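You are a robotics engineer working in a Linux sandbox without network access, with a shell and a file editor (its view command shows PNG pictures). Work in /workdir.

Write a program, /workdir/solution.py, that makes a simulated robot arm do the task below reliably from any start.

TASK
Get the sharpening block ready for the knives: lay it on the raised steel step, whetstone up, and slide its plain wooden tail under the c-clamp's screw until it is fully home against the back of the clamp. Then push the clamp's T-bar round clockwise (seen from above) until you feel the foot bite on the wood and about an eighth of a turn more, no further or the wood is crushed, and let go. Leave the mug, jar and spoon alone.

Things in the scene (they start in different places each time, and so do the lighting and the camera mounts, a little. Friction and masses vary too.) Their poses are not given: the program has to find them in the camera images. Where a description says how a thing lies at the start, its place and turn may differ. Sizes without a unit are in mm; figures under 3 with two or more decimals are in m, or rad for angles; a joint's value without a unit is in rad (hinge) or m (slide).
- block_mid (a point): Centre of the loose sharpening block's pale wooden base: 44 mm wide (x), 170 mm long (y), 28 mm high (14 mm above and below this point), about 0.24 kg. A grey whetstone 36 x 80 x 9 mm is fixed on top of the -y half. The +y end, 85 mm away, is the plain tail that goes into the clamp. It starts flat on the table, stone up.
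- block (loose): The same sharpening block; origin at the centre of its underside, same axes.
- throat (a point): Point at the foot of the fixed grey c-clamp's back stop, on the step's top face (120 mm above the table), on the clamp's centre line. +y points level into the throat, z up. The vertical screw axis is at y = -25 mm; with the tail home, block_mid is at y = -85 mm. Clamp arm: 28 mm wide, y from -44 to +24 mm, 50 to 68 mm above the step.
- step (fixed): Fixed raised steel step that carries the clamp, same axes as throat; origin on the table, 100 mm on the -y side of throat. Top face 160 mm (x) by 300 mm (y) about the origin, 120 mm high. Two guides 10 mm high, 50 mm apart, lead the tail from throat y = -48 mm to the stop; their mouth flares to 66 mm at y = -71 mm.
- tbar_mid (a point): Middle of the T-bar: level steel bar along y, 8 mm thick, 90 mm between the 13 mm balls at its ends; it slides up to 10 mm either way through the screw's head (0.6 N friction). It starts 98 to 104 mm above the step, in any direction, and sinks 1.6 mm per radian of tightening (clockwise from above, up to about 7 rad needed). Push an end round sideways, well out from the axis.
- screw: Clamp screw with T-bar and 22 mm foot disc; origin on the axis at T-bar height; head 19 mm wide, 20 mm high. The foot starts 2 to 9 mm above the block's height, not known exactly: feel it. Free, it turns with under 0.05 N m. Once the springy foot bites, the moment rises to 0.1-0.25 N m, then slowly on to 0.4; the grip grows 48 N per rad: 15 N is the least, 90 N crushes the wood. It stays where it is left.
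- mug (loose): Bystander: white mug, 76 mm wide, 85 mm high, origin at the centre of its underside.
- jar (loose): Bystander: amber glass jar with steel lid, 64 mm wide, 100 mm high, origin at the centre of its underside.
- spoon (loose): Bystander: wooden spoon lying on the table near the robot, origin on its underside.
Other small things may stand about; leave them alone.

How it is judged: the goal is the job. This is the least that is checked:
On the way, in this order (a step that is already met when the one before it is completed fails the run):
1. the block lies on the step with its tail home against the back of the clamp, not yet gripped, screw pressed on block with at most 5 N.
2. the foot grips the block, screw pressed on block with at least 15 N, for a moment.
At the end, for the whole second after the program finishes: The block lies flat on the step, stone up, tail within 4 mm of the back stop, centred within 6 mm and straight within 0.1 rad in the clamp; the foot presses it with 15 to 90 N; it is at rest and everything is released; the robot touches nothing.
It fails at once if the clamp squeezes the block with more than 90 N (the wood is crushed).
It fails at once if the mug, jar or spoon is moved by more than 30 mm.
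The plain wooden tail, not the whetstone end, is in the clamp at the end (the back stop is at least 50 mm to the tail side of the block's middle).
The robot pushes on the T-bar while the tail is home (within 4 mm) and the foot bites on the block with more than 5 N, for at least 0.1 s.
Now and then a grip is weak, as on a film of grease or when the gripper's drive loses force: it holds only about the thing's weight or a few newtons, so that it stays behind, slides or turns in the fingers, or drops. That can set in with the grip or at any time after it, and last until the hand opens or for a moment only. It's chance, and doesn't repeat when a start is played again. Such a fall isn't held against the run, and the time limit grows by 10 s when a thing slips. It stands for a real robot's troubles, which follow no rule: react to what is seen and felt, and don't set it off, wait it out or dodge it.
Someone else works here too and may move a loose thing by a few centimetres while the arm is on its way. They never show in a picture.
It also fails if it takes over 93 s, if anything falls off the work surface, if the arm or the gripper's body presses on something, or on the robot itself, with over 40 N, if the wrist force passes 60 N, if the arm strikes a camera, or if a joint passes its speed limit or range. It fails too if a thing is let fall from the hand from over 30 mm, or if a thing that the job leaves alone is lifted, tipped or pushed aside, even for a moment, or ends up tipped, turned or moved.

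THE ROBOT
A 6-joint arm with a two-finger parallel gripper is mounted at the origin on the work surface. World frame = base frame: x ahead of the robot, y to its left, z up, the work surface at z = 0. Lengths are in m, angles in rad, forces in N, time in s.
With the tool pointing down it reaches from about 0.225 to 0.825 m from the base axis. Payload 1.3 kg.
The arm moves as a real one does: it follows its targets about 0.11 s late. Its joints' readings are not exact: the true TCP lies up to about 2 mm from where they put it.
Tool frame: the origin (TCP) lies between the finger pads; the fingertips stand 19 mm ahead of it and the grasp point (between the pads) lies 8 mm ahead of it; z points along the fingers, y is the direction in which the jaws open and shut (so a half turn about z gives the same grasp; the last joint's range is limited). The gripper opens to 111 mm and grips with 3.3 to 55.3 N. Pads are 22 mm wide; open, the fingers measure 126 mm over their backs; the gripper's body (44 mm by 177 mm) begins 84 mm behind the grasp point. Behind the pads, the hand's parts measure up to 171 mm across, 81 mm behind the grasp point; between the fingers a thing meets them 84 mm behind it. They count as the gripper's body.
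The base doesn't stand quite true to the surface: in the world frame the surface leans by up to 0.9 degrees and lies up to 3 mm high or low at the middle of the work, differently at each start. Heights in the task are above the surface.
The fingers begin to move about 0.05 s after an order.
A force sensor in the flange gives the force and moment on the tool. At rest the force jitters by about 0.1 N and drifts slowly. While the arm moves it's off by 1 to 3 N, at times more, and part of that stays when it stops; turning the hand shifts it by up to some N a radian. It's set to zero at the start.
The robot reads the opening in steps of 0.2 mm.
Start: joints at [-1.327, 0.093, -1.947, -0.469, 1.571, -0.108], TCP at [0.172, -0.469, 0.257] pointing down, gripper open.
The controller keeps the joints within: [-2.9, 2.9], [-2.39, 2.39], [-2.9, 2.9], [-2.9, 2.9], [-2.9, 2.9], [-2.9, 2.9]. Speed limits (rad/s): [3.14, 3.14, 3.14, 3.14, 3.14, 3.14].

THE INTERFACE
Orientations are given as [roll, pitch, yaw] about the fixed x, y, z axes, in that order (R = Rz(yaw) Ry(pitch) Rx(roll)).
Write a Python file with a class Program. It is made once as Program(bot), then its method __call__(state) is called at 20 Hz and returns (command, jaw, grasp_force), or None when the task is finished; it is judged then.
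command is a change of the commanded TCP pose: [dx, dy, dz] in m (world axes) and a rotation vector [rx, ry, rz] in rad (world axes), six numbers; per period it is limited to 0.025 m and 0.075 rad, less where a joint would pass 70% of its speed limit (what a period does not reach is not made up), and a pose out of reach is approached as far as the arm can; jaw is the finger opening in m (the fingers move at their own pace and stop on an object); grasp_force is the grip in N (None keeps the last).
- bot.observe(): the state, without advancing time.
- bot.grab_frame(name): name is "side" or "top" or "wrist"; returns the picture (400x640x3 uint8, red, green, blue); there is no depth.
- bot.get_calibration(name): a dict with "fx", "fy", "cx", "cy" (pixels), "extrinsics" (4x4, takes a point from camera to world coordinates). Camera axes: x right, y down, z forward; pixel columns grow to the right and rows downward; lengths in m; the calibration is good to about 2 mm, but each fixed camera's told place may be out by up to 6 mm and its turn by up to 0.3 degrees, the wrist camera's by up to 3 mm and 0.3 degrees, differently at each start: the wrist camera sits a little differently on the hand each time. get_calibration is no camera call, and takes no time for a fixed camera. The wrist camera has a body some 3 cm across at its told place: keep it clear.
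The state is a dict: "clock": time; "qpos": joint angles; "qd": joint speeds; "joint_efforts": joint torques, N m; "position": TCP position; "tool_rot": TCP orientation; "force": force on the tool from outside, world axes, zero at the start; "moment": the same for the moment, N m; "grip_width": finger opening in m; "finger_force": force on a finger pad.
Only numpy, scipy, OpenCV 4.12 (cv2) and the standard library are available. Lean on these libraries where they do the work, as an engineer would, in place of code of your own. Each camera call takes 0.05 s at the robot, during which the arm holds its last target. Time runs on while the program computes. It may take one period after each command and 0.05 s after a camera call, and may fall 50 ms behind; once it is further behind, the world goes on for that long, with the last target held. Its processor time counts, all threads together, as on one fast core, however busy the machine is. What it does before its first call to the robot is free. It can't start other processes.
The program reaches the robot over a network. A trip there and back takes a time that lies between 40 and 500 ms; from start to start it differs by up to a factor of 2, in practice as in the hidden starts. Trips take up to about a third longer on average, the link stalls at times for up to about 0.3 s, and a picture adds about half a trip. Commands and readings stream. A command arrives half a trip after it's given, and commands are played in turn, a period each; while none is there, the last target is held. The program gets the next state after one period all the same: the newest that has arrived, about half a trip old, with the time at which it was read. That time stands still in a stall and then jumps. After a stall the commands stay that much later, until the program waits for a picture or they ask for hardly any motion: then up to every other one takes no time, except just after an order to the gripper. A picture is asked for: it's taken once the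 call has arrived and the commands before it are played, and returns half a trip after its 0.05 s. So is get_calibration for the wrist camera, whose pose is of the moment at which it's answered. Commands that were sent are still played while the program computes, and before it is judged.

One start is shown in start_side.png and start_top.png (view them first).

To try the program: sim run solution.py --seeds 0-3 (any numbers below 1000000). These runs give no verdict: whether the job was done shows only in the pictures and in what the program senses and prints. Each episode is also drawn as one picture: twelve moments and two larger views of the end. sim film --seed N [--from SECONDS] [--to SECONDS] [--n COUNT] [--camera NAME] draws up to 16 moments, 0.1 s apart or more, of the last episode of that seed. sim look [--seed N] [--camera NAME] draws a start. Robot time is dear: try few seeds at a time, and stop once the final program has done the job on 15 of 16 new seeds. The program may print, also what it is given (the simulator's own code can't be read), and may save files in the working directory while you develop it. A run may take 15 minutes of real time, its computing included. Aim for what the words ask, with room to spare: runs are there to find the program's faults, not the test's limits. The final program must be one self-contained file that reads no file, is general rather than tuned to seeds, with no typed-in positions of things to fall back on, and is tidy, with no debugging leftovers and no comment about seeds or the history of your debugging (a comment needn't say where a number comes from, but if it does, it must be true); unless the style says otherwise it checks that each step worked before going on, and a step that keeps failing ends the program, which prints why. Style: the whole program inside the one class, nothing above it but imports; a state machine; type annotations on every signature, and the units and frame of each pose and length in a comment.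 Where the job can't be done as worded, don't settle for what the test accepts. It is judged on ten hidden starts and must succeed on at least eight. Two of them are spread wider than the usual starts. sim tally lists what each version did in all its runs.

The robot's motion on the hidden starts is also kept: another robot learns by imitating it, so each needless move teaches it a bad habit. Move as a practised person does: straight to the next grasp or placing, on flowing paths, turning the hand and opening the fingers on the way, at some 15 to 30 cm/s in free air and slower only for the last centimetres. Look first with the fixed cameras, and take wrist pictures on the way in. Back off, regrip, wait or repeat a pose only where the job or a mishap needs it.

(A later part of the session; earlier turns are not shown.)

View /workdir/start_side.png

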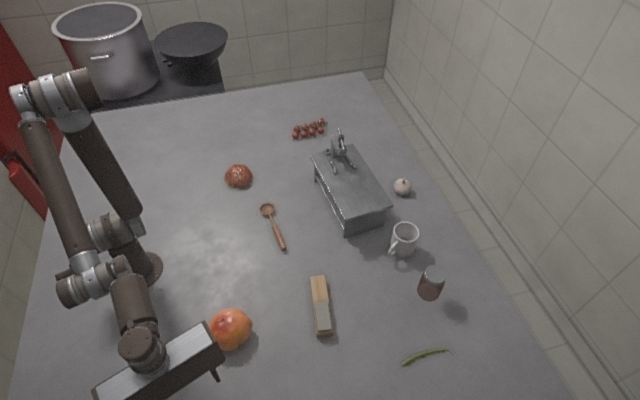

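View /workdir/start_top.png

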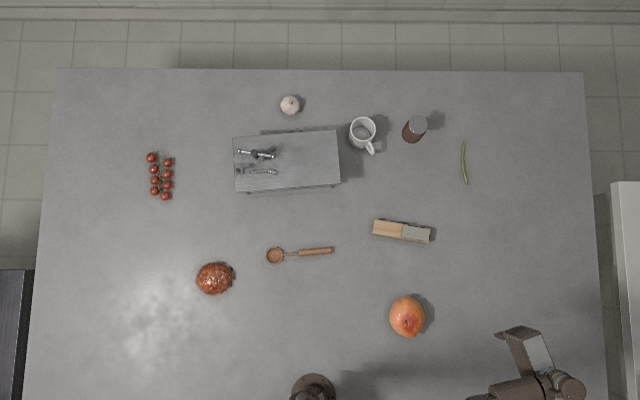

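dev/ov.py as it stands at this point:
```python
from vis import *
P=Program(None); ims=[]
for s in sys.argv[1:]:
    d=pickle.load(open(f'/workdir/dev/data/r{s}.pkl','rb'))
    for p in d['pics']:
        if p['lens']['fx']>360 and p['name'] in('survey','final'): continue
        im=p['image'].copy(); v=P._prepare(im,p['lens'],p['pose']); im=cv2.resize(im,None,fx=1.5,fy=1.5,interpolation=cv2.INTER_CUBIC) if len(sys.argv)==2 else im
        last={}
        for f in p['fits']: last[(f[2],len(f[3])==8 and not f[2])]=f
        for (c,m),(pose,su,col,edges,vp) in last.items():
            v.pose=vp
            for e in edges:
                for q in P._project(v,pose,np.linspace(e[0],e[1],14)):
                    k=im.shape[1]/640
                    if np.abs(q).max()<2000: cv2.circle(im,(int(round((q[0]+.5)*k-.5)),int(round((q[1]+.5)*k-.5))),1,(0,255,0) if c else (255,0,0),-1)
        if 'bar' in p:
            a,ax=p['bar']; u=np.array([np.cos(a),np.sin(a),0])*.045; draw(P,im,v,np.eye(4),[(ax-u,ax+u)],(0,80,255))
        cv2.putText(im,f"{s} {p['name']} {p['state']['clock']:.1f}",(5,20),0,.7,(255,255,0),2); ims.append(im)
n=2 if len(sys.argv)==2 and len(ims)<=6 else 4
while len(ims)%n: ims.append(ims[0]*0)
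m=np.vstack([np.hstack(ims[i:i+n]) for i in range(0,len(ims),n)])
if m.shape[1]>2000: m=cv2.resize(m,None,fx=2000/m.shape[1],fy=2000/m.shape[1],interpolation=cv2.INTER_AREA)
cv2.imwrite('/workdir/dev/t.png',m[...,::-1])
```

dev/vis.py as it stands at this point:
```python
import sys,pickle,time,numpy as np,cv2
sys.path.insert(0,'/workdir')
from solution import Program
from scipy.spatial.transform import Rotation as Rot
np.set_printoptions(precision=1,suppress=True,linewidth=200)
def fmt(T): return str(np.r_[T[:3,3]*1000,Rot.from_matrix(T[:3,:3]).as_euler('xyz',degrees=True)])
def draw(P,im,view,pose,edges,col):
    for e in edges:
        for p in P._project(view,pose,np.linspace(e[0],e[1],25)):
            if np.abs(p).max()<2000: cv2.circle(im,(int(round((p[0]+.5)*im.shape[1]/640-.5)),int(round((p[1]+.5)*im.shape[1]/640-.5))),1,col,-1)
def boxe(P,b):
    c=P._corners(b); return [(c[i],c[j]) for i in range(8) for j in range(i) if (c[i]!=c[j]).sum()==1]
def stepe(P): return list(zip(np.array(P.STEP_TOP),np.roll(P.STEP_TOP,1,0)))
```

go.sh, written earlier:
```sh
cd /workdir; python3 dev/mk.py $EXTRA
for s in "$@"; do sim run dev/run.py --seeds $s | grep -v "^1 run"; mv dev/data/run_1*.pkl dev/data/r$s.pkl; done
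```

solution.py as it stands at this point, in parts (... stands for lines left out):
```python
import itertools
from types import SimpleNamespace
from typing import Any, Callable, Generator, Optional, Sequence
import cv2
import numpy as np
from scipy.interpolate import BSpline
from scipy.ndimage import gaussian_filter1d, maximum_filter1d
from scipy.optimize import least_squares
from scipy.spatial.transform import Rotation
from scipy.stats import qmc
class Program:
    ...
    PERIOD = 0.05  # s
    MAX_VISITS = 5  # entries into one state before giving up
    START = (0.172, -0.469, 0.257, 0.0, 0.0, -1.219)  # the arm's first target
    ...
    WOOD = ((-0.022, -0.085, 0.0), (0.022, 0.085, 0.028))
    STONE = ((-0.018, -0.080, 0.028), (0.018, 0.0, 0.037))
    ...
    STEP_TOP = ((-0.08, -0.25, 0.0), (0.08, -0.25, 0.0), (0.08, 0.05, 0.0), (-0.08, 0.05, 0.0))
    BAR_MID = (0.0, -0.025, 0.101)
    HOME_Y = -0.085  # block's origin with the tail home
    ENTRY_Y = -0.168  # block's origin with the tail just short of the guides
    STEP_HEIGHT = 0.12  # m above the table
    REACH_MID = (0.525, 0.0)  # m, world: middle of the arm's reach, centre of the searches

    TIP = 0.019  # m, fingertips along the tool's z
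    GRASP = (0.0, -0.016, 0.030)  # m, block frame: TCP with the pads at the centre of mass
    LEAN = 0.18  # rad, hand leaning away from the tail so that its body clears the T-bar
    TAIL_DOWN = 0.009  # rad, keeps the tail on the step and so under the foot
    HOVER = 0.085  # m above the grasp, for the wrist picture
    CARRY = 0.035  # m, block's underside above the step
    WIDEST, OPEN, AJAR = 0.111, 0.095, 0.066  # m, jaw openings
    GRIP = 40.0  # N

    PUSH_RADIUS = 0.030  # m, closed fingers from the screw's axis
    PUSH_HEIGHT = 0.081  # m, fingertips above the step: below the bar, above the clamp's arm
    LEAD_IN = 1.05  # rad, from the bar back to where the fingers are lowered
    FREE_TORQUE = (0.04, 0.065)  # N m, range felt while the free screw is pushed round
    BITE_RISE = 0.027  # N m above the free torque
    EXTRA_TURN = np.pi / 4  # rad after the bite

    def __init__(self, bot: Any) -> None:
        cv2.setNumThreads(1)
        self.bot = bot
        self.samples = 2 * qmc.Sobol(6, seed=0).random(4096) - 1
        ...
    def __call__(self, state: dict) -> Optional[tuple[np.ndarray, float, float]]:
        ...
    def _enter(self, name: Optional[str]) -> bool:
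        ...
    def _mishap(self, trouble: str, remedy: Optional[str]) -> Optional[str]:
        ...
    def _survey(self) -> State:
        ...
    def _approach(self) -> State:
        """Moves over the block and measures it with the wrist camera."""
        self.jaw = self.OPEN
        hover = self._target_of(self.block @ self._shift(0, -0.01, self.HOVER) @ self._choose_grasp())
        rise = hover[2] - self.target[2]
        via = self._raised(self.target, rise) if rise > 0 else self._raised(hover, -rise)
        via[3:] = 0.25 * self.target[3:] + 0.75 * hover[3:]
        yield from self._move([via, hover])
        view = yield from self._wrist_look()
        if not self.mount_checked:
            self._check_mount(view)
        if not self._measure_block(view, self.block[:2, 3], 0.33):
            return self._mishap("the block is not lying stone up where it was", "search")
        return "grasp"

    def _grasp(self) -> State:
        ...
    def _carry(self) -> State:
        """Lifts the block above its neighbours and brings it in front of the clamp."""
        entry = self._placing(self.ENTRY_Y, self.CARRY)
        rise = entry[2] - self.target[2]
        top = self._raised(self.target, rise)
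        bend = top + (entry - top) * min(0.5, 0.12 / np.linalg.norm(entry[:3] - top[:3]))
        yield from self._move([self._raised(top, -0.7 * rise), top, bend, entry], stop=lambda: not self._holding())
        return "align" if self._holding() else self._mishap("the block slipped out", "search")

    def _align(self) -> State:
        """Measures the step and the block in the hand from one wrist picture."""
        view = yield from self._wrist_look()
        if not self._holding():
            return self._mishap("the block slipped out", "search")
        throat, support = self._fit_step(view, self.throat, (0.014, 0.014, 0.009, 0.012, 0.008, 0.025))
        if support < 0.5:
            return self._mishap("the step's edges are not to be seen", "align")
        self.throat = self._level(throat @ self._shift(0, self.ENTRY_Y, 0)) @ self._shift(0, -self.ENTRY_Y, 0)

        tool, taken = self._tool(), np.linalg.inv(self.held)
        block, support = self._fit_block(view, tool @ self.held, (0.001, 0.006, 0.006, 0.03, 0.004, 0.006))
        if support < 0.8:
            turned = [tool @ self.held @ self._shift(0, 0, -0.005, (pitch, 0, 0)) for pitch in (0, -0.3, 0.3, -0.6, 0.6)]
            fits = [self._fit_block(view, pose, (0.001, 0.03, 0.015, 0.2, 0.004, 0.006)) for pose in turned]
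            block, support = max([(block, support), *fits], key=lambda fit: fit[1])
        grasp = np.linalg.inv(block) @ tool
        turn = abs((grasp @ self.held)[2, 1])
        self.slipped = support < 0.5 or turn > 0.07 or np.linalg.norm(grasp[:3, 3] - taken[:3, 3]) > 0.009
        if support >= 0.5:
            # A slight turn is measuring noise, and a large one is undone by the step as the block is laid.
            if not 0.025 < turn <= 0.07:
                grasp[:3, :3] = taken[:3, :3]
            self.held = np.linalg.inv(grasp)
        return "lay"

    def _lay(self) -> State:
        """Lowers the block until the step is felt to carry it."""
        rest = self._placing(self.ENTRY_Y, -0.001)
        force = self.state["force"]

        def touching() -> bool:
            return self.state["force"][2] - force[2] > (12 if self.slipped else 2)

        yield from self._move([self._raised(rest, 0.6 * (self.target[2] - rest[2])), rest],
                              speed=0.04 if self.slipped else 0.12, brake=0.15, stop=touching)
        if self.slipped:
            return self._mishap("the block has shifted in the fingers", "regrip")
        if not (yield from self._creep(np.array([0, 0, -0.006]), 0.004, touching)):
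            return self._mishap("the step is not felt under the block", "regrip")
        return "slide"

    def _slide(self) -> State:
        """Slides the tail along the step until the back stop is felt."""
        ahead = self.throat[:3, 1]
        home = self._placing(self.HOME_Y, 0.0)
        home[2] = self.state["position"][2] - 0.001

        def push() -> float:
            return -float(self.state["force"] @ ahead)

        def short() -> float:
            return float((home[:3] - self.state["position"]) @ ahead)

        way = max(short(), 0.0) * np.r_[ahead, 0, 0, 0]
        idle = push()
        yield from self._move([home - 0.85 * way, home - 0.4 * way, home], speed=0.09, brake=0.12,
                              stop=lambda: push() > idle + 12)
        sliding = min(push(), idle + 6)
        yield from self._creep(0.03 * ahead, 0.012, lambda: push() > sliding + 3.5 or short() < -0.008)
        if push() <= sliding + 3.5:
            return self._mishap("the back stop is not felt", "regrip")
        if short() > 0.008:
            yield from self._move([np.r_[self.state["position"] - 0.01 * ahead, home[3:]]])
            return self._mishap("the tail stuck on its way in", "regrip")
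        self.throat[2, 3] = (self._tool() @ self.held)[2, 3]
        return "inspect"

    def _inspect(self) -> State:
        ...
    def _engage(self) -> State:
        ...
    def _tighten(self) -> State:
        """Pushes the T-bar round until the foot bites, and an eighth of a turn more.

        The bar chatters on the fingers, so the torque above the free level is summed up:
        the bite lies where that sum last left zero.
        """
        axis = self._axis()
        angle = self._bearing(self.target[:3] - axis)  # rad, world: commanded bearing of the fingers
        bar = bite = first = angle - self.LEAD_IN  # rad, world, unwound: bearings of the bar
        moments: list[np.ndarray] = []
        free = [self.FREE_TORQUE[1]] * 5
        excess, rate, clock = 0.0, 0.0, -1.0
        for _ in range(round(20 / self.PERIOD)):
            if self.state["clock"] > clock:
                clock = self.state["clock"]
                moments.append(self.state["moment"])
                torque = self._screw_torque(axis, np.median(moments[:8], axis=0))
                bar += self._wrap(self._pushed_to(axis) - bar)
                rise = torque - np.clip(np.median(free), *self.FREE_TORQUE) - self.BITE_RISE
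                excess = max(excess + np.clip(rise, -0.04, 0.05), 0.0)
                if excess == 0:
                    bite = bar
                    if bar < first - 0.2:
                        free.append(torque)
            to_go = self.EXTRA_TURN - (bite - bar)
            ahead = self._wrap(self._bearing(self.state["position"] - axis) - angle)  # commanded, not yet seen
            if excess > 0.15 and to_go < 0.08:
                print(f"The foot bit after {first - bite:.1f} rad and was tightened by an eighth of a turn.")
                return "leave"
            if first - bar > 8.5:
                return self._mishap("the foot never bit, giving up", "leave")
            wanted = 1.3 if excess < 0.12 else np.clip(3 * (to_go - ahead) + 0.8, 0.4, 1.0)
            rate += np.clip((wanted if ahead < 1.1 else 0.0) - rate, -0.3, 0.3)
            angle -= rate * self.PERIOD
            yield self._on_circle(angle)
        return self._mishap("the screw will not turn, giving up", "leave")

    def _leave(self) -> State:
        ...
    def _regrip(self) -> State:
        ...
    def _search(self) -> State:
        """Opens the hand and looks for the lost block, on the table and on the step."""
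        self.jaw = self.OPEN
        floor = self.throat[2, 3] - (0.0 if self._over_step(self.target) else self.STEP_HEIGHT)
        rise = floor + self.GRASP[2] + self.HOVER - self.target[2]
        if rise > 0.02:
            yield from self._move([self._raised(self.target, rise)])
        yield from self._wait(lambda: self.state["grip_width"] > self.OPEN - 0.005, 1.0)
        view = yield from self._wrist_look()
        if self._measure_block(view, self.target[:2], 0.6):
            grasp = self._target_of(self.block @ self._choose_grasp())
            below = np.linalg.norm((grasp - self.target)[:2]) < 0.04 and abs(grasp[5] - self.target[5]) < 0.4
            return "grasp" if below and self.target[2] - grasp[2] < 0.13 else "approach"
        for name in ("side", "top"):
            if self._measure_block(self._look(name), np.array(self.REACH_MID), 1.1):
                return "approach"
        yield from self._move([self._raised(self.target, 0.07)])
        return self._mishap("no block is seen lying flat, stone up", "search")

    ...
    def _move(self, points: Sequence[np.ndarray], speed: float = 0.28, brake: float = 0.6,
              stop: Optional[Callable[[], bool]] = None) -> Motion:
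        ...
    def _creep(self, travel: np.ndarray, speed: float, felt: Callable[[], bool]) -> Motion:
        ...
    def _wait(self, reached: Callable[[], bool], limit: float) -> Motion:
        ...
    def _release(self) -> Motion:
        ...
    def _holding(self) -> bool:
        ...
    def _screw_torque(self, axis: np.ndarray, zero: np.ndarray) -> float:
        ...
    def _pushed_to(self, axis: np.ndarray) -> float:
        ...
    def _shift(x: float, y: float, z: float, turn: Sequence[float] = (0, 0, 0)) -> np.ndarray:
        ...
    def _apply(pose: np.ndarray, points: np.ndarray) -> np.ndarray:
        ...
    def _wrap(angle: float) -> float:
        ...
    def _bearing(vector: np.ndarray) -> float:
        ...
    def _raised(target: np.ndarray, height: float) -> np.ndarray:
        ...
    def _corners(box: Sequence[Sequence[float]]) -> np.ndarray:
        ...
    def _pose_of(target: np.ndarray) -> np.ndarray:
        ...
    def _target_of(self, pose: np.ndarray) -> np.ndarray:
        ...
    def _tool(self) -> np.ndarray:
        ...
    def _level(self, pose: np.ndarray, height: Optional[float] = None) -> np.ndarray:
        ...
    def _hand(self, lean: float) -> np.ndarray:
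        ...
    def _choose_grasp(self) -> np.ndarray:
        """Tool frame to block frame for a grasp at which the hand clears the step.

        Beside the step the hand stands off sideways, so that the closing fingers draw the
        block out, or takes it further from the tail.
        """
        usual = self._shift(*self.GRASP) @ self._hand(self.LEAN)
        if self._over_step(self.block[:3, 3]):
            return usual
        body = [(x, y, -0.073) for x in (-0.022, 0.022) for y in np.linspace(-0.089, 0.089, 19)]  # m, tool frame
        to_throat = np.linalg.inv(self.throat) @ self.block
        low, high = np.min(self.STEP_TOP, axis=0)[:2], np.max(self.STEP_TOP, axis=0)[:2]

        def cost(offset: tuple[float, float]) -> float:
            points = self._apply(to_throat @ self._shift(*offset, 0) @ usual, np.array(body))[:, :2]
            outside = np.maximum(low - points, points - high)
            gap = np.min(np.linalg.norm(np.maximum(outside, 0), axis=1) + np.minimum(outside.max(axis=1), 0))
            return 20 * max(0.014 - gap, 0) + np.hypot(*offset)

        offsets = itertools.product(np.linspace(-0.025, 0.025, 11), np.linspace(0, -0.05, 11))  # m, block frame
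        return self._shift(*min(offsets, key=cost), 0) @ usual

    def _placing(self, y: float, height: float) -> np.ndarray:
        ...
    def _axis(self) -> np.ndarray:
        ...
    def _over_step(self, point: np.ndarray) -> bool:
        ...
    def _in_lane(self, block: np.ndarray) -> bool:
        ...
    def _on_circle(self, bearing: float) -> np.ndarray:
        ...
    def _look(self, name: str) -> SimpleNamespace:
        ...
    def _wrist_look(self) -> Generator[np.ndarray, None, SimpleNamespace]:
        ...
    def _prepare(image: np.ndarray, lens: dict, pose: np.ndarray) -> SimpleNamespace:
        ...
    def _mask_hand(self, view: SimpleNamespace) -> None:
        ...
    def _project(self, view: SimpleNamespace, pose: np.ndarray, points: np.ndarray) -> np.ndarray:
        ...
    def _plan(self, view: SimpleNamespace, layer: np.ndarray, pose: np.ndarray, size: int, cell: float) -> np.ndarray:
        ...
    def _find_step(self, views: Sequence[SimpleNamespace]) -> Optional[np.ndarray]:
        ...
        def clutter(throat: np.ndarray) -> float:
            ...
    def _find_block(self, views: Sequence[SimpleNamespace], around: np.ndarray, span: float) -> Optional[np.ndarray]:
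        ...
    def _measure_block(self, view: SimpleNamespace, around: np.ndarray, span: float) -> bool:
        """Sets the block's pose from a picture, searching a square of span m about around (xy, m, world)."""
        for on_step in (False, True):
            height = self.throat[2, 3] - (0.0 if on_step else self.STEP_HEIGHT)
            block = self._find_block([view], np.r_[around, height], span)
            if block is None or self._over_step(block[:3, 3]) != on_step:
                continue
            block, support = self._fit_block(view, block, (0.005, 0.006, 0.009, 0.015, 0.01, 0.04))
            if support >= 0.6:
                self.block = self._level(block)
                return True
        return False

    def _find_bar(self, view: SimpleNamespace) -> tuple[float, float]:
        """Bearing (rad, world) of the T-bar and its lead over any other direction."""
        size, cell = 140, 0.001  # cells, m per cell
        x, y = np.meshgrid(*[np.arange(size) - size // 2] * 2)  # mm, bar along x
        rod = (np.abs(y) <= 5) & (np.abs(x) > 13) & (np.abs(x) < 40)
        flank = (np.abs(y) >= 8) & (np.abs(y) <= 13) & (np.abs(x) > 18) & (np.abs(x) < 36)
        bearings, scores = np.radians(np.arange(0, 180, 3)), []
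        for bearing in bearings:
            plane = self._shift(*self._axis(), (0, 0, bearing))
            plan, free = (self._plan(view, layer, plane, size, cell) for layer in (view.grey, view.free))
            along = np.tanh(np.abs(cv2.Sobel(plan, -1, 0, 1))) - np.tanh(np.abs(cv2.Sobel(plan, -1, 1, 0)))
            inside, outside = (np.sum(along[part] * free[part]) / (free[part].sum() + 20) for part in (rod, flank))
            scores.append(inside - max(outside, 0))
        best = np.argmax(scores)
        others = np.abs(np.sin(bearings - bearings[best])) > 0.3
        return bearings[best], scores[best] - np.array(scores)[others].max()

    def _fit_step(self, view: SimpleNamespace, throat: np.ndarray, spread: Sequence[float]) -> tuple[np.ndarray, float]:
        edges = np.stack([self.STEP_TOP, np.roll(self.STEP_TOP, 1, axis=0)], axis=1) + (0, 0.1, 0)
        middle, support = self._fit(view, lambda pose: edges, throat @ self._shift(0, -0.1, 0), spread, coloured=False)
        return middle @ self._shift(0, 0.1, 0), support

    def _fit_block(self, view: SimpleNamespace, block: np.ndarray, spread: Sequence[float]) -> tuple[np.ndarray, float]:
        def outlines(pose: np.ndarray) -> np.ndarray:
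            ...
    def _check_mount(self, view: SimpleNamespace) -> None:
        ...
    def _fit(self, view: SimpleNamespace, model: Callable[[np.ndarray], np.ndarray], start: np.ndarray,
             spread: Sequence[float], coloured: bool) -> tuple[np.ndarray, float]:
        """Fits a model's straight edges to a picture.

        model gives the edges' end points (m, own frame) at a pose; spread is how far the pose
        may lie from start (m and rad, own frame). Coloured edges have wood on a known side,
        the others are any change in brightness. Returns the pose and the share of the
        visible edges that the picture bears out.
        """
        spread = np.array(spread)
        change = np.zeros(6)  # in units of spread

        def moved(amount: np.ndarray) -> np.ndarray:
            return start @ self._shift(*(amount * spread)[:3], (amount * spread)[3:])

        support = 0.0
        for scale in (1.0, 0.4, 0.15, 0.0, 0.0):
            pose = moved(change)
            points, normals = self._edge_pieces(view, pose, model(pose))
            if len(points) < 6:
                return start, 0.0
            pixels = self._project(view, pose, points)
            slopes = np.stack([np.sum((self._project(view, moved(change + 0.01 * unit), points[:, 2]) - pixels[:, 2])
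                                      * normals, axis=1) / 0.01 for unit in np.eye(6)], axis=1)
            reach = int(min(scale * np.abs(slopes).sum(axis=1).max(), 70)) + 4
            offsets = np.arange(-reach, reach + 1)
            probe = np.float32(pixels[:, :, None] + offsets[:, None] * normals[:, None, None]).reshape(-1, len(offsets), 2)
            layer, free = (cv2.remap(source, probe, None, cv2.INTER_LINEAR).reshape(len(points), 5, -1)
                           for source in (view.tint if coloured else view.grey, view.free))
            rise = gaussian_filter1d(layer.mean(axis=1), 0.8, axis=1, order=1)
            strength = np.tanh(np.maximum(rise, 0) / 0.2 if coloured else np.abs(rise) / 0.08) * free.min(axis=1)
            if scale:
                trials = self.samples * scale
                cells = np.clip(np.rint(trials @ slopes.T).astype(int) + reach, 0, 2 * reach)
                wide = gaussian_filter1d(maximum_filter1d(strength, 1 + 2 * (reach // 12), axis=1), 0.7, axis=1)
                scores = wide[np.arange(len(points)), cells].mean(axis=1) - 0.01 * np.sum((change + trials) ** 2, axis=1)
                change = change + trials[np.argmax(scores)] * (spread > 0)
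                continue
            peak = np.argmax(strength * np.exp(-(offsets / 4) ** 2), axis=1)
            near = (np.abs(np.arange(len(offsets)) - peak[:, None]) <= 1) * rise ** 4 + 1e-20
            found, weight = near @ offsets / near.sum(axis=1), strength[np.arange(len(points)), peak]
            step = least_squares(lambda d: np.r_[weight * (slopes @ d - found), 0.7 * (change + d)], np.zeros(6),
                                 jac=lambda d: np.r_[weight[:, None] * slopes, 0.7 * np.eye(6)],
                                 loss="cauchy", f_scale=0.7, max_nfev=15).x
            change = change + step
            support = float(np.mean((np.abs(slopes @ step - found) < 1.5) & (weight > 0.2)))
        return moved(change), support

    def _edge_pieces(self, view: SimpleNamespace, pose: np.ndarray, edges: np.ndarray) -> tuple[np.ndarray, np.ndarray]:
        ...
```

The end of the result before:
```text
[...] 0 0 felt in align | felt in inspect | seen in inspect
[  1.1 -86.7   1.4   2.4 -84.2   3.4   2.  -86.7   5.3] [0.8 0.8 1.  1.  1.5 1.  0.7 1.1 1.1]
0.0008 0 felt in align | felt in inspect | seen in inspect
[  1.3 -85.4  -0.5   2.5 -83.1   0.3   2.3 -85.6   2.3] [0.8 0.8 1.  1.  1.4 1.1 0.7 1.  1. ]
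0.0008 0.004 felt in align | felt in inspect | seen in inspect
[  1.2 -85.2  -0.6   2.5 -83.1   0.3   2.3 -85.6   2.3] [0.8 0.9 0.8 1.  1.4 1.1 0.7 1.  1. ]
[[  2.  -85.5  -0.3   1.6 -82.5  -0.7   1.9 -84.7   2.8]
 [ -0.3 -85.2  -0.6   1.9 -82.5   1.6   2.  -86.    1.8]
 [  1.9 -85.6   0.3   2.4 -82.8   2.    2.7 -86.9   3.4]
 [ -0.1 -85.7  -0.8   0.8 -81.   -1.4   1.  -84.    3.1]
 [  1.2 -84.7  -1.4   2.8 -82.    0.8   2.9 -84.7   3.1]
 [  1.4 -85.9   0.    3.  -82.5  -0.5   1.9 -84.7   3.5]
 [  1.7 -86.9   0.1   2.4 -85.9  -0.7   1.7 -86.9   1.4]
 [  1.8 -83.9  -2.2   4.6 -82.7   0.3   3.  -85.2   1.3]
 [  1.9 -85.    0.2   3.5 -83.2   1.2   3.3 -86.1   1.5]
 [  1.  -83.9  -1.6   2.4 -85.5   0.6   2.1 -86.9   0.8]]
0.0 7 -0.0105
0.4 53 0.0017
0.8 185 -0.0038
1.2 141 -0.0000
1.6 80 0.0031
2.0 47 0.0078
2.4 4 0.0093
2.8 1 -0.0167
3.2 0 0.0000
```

```bash
cd /workdir; python3 - <<'E'
s=open('solution.py').read()
def rep(a,b):
    global s
    assert s.count(a)==1,(a,s.count(a)); s=s.replace(a,b)
rep('''        edges = np.stack([self.STEP_TOP, np.roll(self.STEP_TOP, 1, axis=0)], axis=1) + (0, 0.1, 0)
''','''        corners = np.add(self.STEP_TOP, (0, 0.1, 0))  # m, from the middle of the top face
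        corners -= 0.0008 * np.sign(corners)  # the face ends at a small bevel
        edges = np.stack([corners, np.roll(corners, 1, axis=0)], axis=1)
''')
rep("(0.014, 0.014, 0.009, 0.012, 0.008, 0.025)","(0.014, 0.014, 0.009, 0.012, 0.004, 0.025)")
rep("self._placing(self.ENTRY_Y, -0.001)","self._placing(self.ENTRY_Y, -0.0015)")
rep("FREE_TORQUE = (0.04, 0.065)  # N m, range felt while the free screw is pushed round","FREE_TORQUE = (0.03, 0.055)  # N m, range of the free screw's friction as it is felt\n    DRAG = 0.009  # N m per rad/s, on top of that")
rep('''                clock = self.state["clock"]
                moments.append(self.state["moment"])
                torque = self._screw_torque(axis, np.median(moments[:8], axis=0))
                bar += self._wrap(self._pushed_to(axis) - bar)
''','''                turned = self._wrap(bar - self._pushed_to(axis))
                drag = self.DRAG * np.clip(turned / (self.state["clock"] - clock), 0, 3)
                bar, clock = bar - turned, self.state["clock"]
                moments.append(self.state["moment"])
                torque = self._screw_torque(axis, np.median(moments[:8], axis=0)) - drag
''')
rep("BITE_RISE = 0.027","BITE_RISE = 0.028")
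rep("excess > 0.15 and to_go","excess > 0.3 and to_go")
open('solution.py','w').write(s)
E
cat > dev/drop.py <<'E'

Logged=Program
class Program(Logged):
    n=0
    def __call__(s,st):
        r=super().__call__(st)
        if r is None: return r
        at=float(open('/workdir/dev/at.txt').read()) if s.n==0 else s.at
        s.at=at
        if s.name=='carry' and s.visits['carry']==1 or s.n>0:
            s.n+=1
            if at<=s.n*.05<at+.35: return r[0],.0455,r[2]
        return r
E
for p in "20 0.9" "21 1.2" "22 1.5" "23 1.8"; do set -- $p; echo $2 > dev/at.txt; EXTRA=dev/drop.py bash dev/go.sh $1 | grep -v -E "mount|step \["; done; python3 dev/ov.py 20 21 22 23
```

View /workdir/dev/t.png

```text
seed 20: ran (18.32 s, 2.75 s of it while the program computed)
  peaks (forces smoothed over 0.04 s; joint_speed as a share of its limit): {'wrist_N': 4.17, 'joint_speed': 0.39}; upsets: ['block was moved 26 mm at 1.9 s']
  printed:
       approach block [429.8, -175.6, 2.1, -0.2, 0.0, 9.1] d [0.9, -3.3, 2.1, -0.2, 0.0, 1.1] 0.97
    6.3 s: the block slipped out -> search
       search block [472.8, -140.5, 1.7, 0.1, 0.0, 2.3] d [-1.1, -6.7, 1.7, 0.1, 0.0, -1.7] 0.53
       search block [485.6, -101.7, -2.4, 0.0, 0.1, -2.7] d [-2.3, -2.2, -2.4, 0.0, 0.1, 1.3] 0.30
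       search block [217.4, -97.8, -0.4, 0.0, -0.0, 78.6] d [3.3, -5.1, -0.4, 0.0, -0.0, -1.4] 0.36
    9.0 s: no block is seen lying flat, stone up -> search
       search block [473.9, -138.7, 46.2, 0.0, -0.0, 2.2] d [-2.9, -5.0, 46.2, 0.0, -0.0, -1.8] 0.72
       approach block [481.6, -105.6, 3.9, 0.0, -0.0, -6.5] d [3.0, -11.2, 3.9, 0.0, -0.0, 1.5] 0.46
    11.0 s: the block is not lying stone up where it was -> search
       search block [483.0, -104.3, 3.2, -0.0, -0.1, -6.7] d [2.6, -11.1, 3.2, -0.0, -0.1, 1.3] 0.48
       search block [488.9, -108.6, -1.8, 0.1, 0.1, -5.2] d [1.5, -2.9, -1.8, 0.1, 0.1, -1.2] 0.50
       search block [480.5, -155.9, 1.0, -0.0, 0.1, -4.4] d [2.5, -5.6, 1.0, -0.0, 0.1, -0.4] 0.41
       search block [480.6, -71.5, 120.8, 0.1, -0.0, 172.5] d [-2.0, -4.0, 0.8, 0.1, -0.0, 0.5] 0.39
    13.1 s: no block is seen lying flat, stone up -> search
       search block [471.3, -99.6, 20.2, -0.1, 0.0, 2.7] d [-2.1, 2.1, 20.2, -0.1, 0.0, -1.3] 0.49
       search block [475.4, -68.3, 118.2, -0.1, 0.1, 176.3] d [0.2, -12.1, -1.8, -0.1, 0.1, 0.3] 0.52
       search block [489.2, -100.2, 1.8, 0.1, 0.1, -5.3] d [1.3, -0.4, 1.8, 0.1, 0.1, -1.3] 0.35
       search block [481.2, -69.7, 121.1, 0.1, -0.0, 172.0] d [-2.3, -5.8, 1.1, 0.1, -0.0, 0.0] 0.39
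    15.0 s: no block is seen lying flat, stone up -> search
       search block [473.5, -107.1, 30.8, 0.0, 0.1, 0.7] d [-1.4, 0.6, 30.8, 0.0, 0.1, 0.7] 0.54
       search block [481.6, -157.5, -0.6, -0.0, 0.1, -4.2] d [0.7, -1.2, -0.6, -0.0, 0.1, -0.2] 0.36
    16.9 s: no block is seen lying flat, stone up -> search
    Giving up, 'search' keeps failing: no block is seen lying flat, stone up
    approach@0.3 grasp@3.1 carry@4.8 search@6.3 search@9.0 approach@9.3 search@11.0 search@13.1 search@15.0 search@16.9
       low pad force (5.9, 0) (6.3, 0) 10
seed 20 drawn, picture: /workdir/pics/film_34_20.png
seed 21: ran (25.61 s, 0.68 s of it while the program computed)
  peaks (forces smoothed over 0.04 s; joint_speed as a share of its limit): {'wrist_N': 13.75, 'joint_speed': 0.36}
  printed:
       approach block [506.2, -291.7, 3.1, -0.5, 0.0, -10.7] d [1.0, -3.6, 3.1, -0.5, 0.0, 1.3] 0.93
    6.6 s: the block slipped out -> search
       search block [507.1, -115.4, -2.4, -0.1, -0.0, -10.9] d [4.6, -7.2, -2.4, -0.1, -0.0, 1.1] 0.73
       approach block [503.4, -129.3, 2.4, -0.7, -0.2, -10.7] d [2.2, -2.4, 2.4, -0.7, -0.2, 1.3] 0.94
       align grasp [-0.2, -17.1, 29.8, -179.9, 10.2, -89.6] 0.94
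       inspect block in throat [2.8, -86.8, 0.9, 0.0, 0.0, -0.2] 0.86
       bar 3.09 lead 0.53
    The foot bit after 3.4 rad and was tightened by an eighth of a turn.
       final block in throat [2.6, -86.3, 1.7, 0.0, 0.0, 0.1] 0.81
       bar 1.99 lead 0.33
    approach@0.4 grasp@3.1 carry@4.7 search@6.6 approach@7.7 grasp@9.3 carry@10.9 align@12.7 lay@13.0 slide@14.1 inspect@16.4 engage@18.1 tighten@19.1 leave@23.1 None@23.9
       low pad force (6.1, 0) (6.5, 0) 11
seed 21 drawn, picture: /workdir/pics/film_35_21.png
seed 22: ran (30.64 s, 0.89 s of it while the program computed)
  peaks (forces smoothed over 0.04 s; joint_speed as a share of its limit): {'wrist_N': 10.07, 'joint_speed': 0.34}
  printed:
       approach block [511.3, -150.2, 2.1, 0.3, -0.3, 21.1] d [1.6, -2.3, 2.1, 0.3, -0.3, 1.1] 0.76
    7.6 s: the block slipped out -> search
       search block [599.0, 55.7, 119.8, 0.1, -0.2, 13.2] d [0.2, -3.4, -0.2, 0.1, -0.2, 1.2] 0.94
       approach block [598.3, 56.9, 118.3, -0.3, -0.3, 13.3] d [-0.3, 1.4, -1.7, -0.3, -0.3, -2.7] 0.93
    12.3 s: the block slipped out -> search
       search block [602.9, 58.4, 119.7, 0.2, -0.2, 10.6] d [-0.5, -3.2, -0.3, 0.2, -0.2, -1.4] 0.95
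       align grasp [-0.2, -18.3, 33.2, -179.9, 10.7, -89.5] 0.96
       inspect block in throat [2.6, -85.8, -0.1, 0.0, 0.0, -0.2] 0.93
       bar 0.42 lead 0.43
    The foot bit after 4.3 rad and was tightened by an eighth of a turn.
       final block in throat [2.3, -85.1, 1.6, 0.0, 0.0, -0.1] 0.91
       bar 1.57 lead 0.22
    approach@0.5 grasp@3.5 carry@5.2 align@7.1 search@7.6 approach@8.8 grasp@10.0 carry@11.6 search@12.3 grasp@13.5 carry@15.3 align@16.0 lay@16.4 slide@18.2 inspect@20.5 engage@22.2 tighten@23.2 leave@28.0 None@28.8
       low pad force (7.0, 0) (12.2, 1) 15
seed 22 drawn, picture: /workdir/pics/film_36_22.png
seed 23: ran (23.83 s, 0.56 s of it while the program computed)
  peaks (forces smoothed over 0.04 s; joint_speed as a share of its limit): {'wrist_N': 14.83, 'joint_speed': 0.33}; upsets: ['block was moved 27 mm at 2.3 s']
  printed:
       approach block [574.1, -150.1, 4.1, -0.3, 1.8, 8.8] d [1.0, -5.3, 4.1, -0.3, 1.8, 0.8] 0.87
       align grasp [-0.1, -6.9, 32.1, -180.0, 7.8, -89.8] 0.17
       align grasp [1.2, -14.3, 63.4, -180.0, 10.5, -89.4] 0.27
       align grasp [1.0, -13.7, 60.4, 180.0, 10.7, -89.7] 0.25
       align grasp [0.8, -12.4, 64.1, -180.0, 8.2, -89.8] 0.29
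       align grasp [0.4, 2.5, 27.0, -180.0, 43.0, -88.7] 0.15
       align grasp [0.9, 1.0, 85.4, 179.9, -23.1, -89.7] 0.53
    8.9 s: the block has shifted in the fingers -> regrip
       regrip block in throat [-2.8, -175.8, 1.2, 0.3, -0.5, -4.7] 1.00
       inspect block in throat [1.2, -87.8, 1.7, 0.0, 0.0, 0.6] 0.88
       bar 1.31 lead 0.36
    The foot bit after 4.9 rad and was tightened by an eighth of a turn.
       final block in throat [1.2, -87.7, 1.7, 0.0, 0.0, 0.8] 0.84
       bar 1.94 lead 0.29
    approach@0.5 grasp@3.6 carry@5.3 align@7.1 lay@7.8 regrip@8.9 grasp@9.9 slide@11.2 inspect@13.1 engage@14.9 tighten@16.0 leave@21.1 None@21.9
       low pad force (7.9, 0) (8.9, 0) 21
seed 23 drawn, picture: /workdir/pics/film_37_23.png
```

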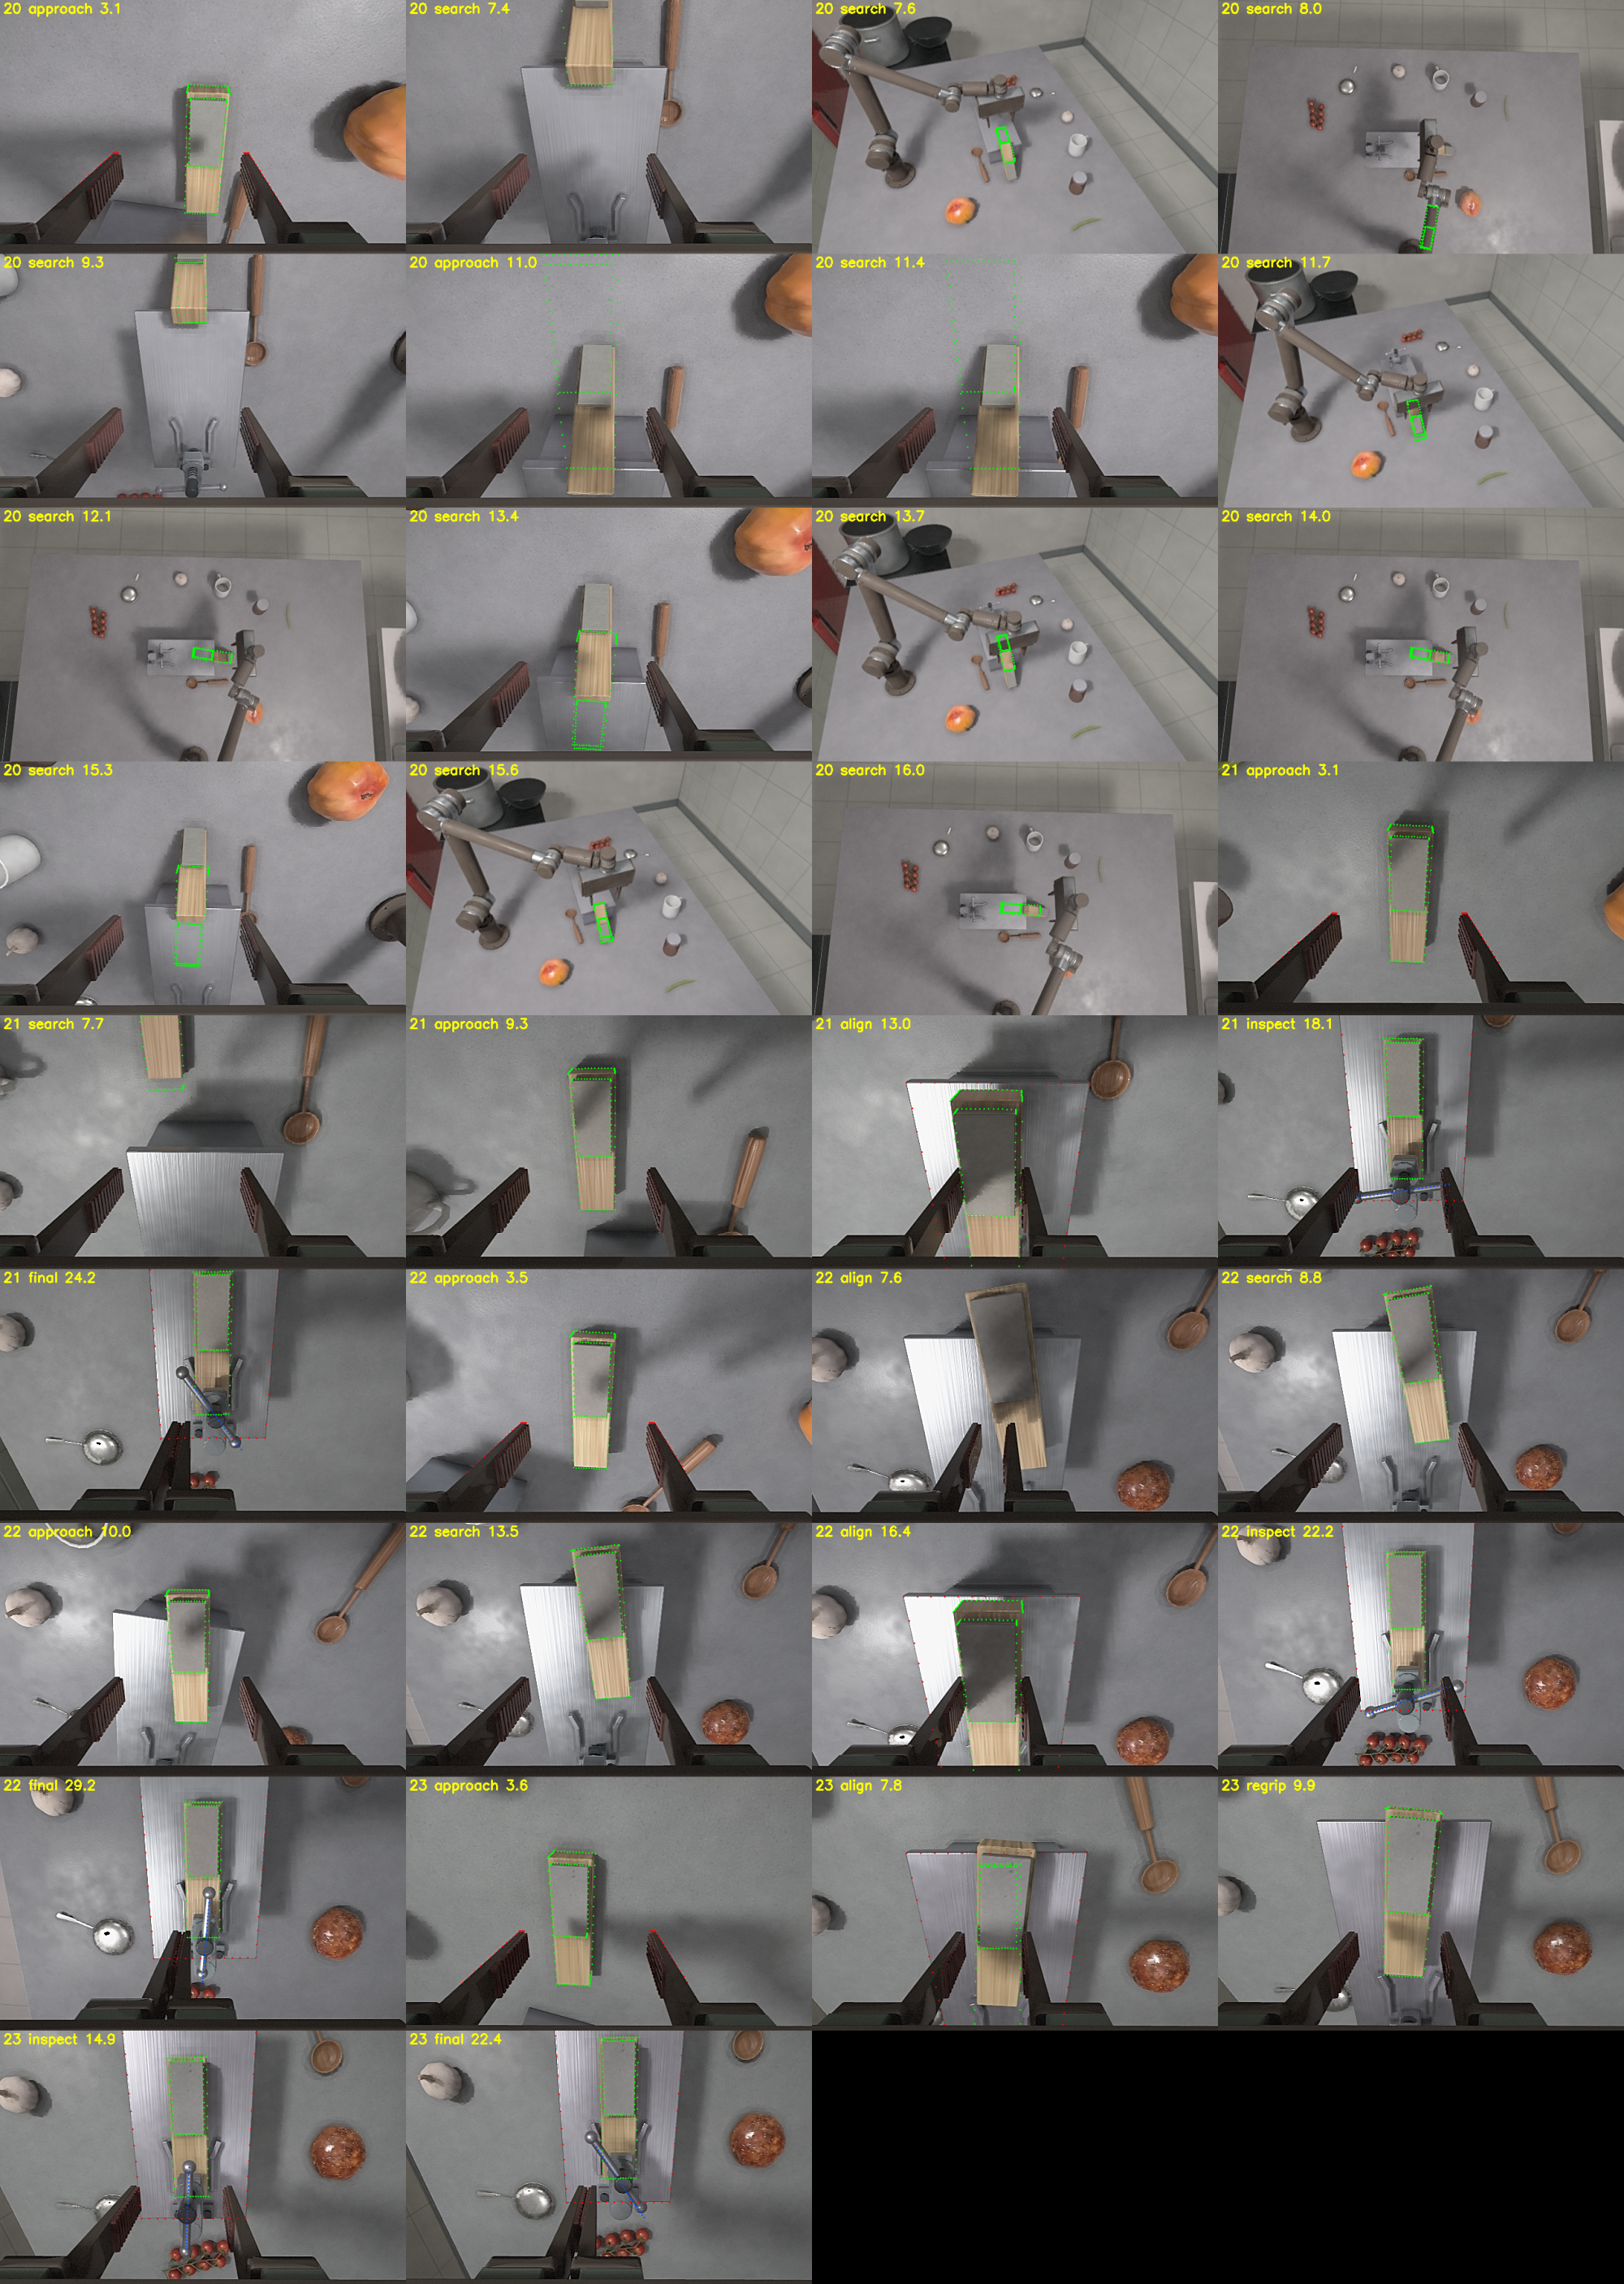

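```bash
cd /workdir; python3 - <<'E'
s=open('solution.py').read()
def rep(a,b):
    global s
    assert s.count(a)==1,(a,s.count(a)); s=s.replace(a,b)
def body(name,nxt,text):
    global s
    a=s.index("    def %s("%name); b=s.index(nxt,a+10); s=s[:a]+text+s[b:]
body("_measure_block","    def _find_bar",'''    def _find_leaning(self, view: SimpleNamespace) -> list[np.ndarray]:
        """Likeliest poses of a fallen block that stands on its stone end and leans on the step."""
        rims = [(x, -0.25, 0.0) for x in np.linspace(-0.08, 0.08, 21)]  # x, y (m) and inward turn, throat frame
        rims += [(side * 0.08, y, side * np.pi / 2) for side in (-1, 1) for y in np.linspace(-0.25, -0.05, 26)]
        places = np.array([self.throat @ self._shift(x, y, -self.STEP_HEIGHT, (0, 0, turn + skew))
                           for x, y, turn in rims for skew in np.linspace(-0.6, 0.6, 9)])
        tilts = np.array([self._shift(0, -min(self.STEP_HEIGHT / np.sin(pitch), 0.17) * np.cos(pitch), 0, (pitch, 0, 0))
                          @ self._shift(0, 0.085, 0) for pitch in np.arange(0.35, 1.4, 0.1)])
        poses = (places[:, None] @ tilts).reshape(-1, 4, 4)
        # m, block frame: points on the bare tail, and on the stone and beside the tail
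        wood = [(x, y, 0.028) for x in (-0.017, 0, 0.017) for y in (0.01, 0.03, 0.055, 0.078)]
        other = [(x, y, 0.037) for x in (-0.012, 0.012) for y in (-0.07, -0.04, -0.008)]
        other += [(x, y, 0.028) for x in (-0.036, 0.036) for y in (0.02, 0.07)] + [(0, 0.1, 0.028), (0, 0.11, 0.028)]
        points = np.einsum("nij,kj->nki", poses[:, :3, :3], wood + other) + poses[:, None, :3, 3]
        seen = cv2.remap(cv2.blur(view.wood * view.free, (5, 5)), np.float32(self._project(view, np.eye(4), points)),
                         None, cv2.INTER_LINEAR)
        scores = seen[:, :len(wood)].mean(axis=1) - seen[:, len(wood):].mean(axis=1)
        return [poses[i] for i in np.argsort(-scores)[:4] if scores[i] > 0.5]

    def _measure_block(self, view: SimpleNamespace, around: np.ndarray, span: float) -> bool:
        """Sets the block's pose from a picture, searching a square of span m about around (xy, m, world)."""
        fits = [(self.block, 0.0)]
        for on_step in (False, True):
            height = self.throat[2, 3] - (0.0 if on_step else self.STEP_HEIGHT)
            block = self._find_block([view], np.r_[around, height], span)
            if block is not None and self._over_step(block[:3, 3]) == on_step:
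                block, support = self._fit_block(view, block, (0.005, 0.006, 0.009, 0.015, 0.01, 0.04))
                fits.append((self._level(block), support))
                if support > 0.75:
                    break
        else:
            fits += [self._fit_block(view, block, (0.008, 0.012, 0.012, 0.08, 0.15, 0.12)) for block in self._find_leaning(view)]
        block, support = max(fits, key=lambda fit: fit[1])
        if support >= 0.6:
            self.block = block
        return support >= 0.6

''')
rep("        return moved(change), support\n","        return (moved(change), support) if np.abs(change).max() < 3 else (start, 0.0)\n")
rep('''        usual = self._shift(*self.GRASP) @ self._hand(self.LEAN)
        if self._over_step(self.block[:3, 3]):
''','''        pitch = np.arcsin(self.block[2, 1])
        usual = self._shift(*self.GRASP) @ self._hand(min(self.LEAN, self.MAX_LEAN - pitch))
        if pitch > 0.2 or self._over_step(self.block[:3, 3]):
''')
rep("    TAIL_DOWN =","    MAX_LEAN = 0.7  # rad from upright, when the block itself leans\n    TAIL_DOWN =")
rep("self.block @ self._shift(0, -0.01, self.HOVER) @ self._choose_grasp()","self.block @ self._choose_grasp() @ self._shift(0, 0, -self.HOVER)")
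rep('''        rise = entry[2] - self.target[2]
        top = self._raised(self.target, rise)
        bend = top + (entry - top) * min(0.5, 0.12 / np.linalg.norm(entry[:3] - top[:3]))
        yield from self._move([self._raised(top, -0.7 * rise), top, bend, entry], stop=lambda: not self._holding())
''','''        rise = entry[2] - self.target[2]
        top = self._raised(self.target, rise)
        tail = self._apply(self.block, np.array([0, 0.095, 0]))
        if rise > 0.07 and self._over_step(tail):  # draw a fallen block out from under the step's rim
            top[:2] -= 0.035 * self._level(self.block)[:2, 1]
        bend = top + (entry - top) * min(0.5, 0.12 / np.linalg.norm(entry[:3] - top[:3]))
        yield from self._move([self._raised(top, -0.7 * rise), top, bend, entry], stop=lambda: not self._holding())
''')
body("_lay","    def _slide",'''    def _lay(self) -> State:
        """Lowers the block until the step is felt to carry it."""
        rest = self._placing(self.ENTRY_Y, -0.0015)
        force = self.state["force"]

        def ended(load: float) -> bool:
            return self.state["force"][2] - force[2] > load or not self._holding()

        yield from self._move([self._raised(rest, 0.6 * (self.target[2] - rest[2])), rest], brake=0.15,
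                              speed=0.04 if self.slipped else 0.12, stop=lambda: ended(12))
        felt = yield from self._creep(np.array([0, 0, -0.006]), 0.004, lambda: ended(2))
        if not self._holding():
            return self._mishap("the block slipped out", "search")
        if self.slipped:
            return self._mishap("the block sits badly in the fingers", "regrip")
        return "slide" if felt else self._mishap("the step is not felt under the block", "regrip")

''')
rep('''        self.slipped = support < 0.5 or turn > 0.07 or np.linalg.norm(grasp[:3, 3] - taken[:3, 3]) > 0.009
''','''        shift = np.linalg.norm(grasp[:3, 3] - taken[:3, 3])
        self.slipped = support < 0.6 or turn > 0.07 or shift > 0.009 or taken[1, 2] < np.sin(self.LEAN - 0.05)
''')
rep("        if support >= 0.5:\n","        if support >= 0.6:\n")
rep("the block is not lying stone up where it was","the block is not where it was")
rep("no block is seen lying flat, stone up","no block is seen with its stone up")
open('solution.py','w').write(s)
E
cat > dev/t10.py <<'E'
from vis import *
P=Program(None)
d=pickle.load(open(f'/workdir/dev/data/r20.pkl','rb')); ims=[]
for p in d['pics'][3:]:
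    v=P._prepare(p['image'],p['lens'],p['pose']); P.state=p['state']; P.throat=p['throat']
    wr=p['lens']['fx']<360
    if wr: P.mount=np.linalg.inv(P._tool())@p['pose']; P._mask_hand(v)
    t=time.time(); ok=P._measure_block(v,*((p['state']['position'][:2],.6) if wr else (np.array(P.REACH_MID),1.1))); t=time.time()-t
    print(p['name'],p['lens']['fx']//1,ok,fmt(P.block),round(t,2),[(fmt(b),round(P._fit_block(v,b,(0.008, 0.012, 0.012, 0.08, 0.15, 0.12))[1],2)) for b in P._find_leaning(v)[:2]])
E
python3 dev/t10.py
```

```text
search 349.0 True [ 473.2 -115.4   75.9   55.8   -0.3    0.4] 0.18 [('[ 473.5 -113.    73.7   60.2    0.     0.8]', 1.0), ('[ 473.3 -111.9   73.7   60.2    0.    18. ]', 1.0)]
search 396.0 True [ 473.2 -122.4   75.6   59.5    6.    10.7] 0.24 [('[ 476.4 -121.2   69.1   54.4    0.    18. ]', 0.73), ('[ 473.3 -111.9   73.7   60.2    0.    18. ]', 0.73)]
search 433.0 False [ 473.2 -122.4   75.6   59.5    6.    10.7] 0.21 []
search 349.0 True [ 472.4 -115.    77.2   55.5    0.5    0.9] 0.16 [('[ 473.5 -113.    73.7   60.2    0.     0.8]', 1.0), ('[ 473.4 -105.5   77.6   65.9    0.     0.8]', 1.0)]
approach 349.0 True [ 472.  -115.2   74.3   57.5    0.5    1.8] 0.19 [('[ 473.8 -135.8   63.9   48.7    0.     0.8]', 0.62), ('[ 473.5 -113.    73.7   60.2    0.     0.8]', 0.91)]
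search 349.0 True [ 472.8 -114.9   74.5   57.2    0.4    1.7] 0.19 [('[ 473.8 -135.8   63.9   48.7    0.     0.8]', 0.57), ('[ 473.5 -113.    73.7   60.2    0.     0.8]', 0.88)]
search 396.0 False [ 472.8 -114.9   74.5   57.2    0.4    1.7] 0.27 [('[ 471.2 -130.9   63.9   48.7    0.    26.6]', 0.41), ('[ 472.4 -133.6   63.9   48.7    0.    18. ]', 0.5)]
search 433.0 True [ 475.  -124.1   69.2   52.4    7.3    8.1] 0.26 [('[ 476.4 -121.2   69.1   54.4    0.    18. ]', 0.75), ('[ 479.1 -122.4   69.1   54.4    0.     9.4]', 0.67)]
search 349.0 True [ 473.3 -116.5   76.9   58.3   -0.     1.2] 0.19 [('[ 473.5 -113.    73.7   60.2    0.     0.8]', 0.91), ('[ 473.4 -105.5   77.6   65.9    0.     0.8]', 0.86)]
search 396.0 True [ 475.4 -119.3   71.1   59.6    5.8    8.5] 0.25 [('[ 476.4 -121.2   69.1   54.4    0.    18. ]', 0.68), ('[ 473.3 -111.9   73.7   60.2    0.    18. ]', 0.68)]
search 433.0 True [ 473.9 -125.9   70.3   51.6    9.2    9.9] 0.26 [('[ 478.1 -116.4   69.1   54.4    0.    35.2]', 0.43), ('[ 479.1 -122.4   69.1   54.4    0.     9.4]', 0.56)]
search 349.0 True [ 471.8 -115.9   77.9   58.8    2.3    4.1] 0.18 [('[ 473.4 -105.5   77.6   65.9    0.     0.8]', 0.88), ('[ 473.5 -113.    73.7   60.2    0.     0.8]', 0.9)]
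search 396.0 True [ 473.8 -123.2   72.9   55.     6.7    9.3] 0.24 [('[ 476.4 -121.2   69.1   54.4    0.    18. ]', 0.73), ('[ 473.3 -111.9   73.7   60.2    0.    18. ]', 0.73)]
search 433.0 True [ 475.3 -124.2   70.6   51.3    6.8    5.8] 0.25 [('[ 479.1 -122.4   69.1   54.4    0.     9.4]', 0.69), ('[ 478.1 -116.4   69.1   54.4    0.    35.2]', 0.36)]
```

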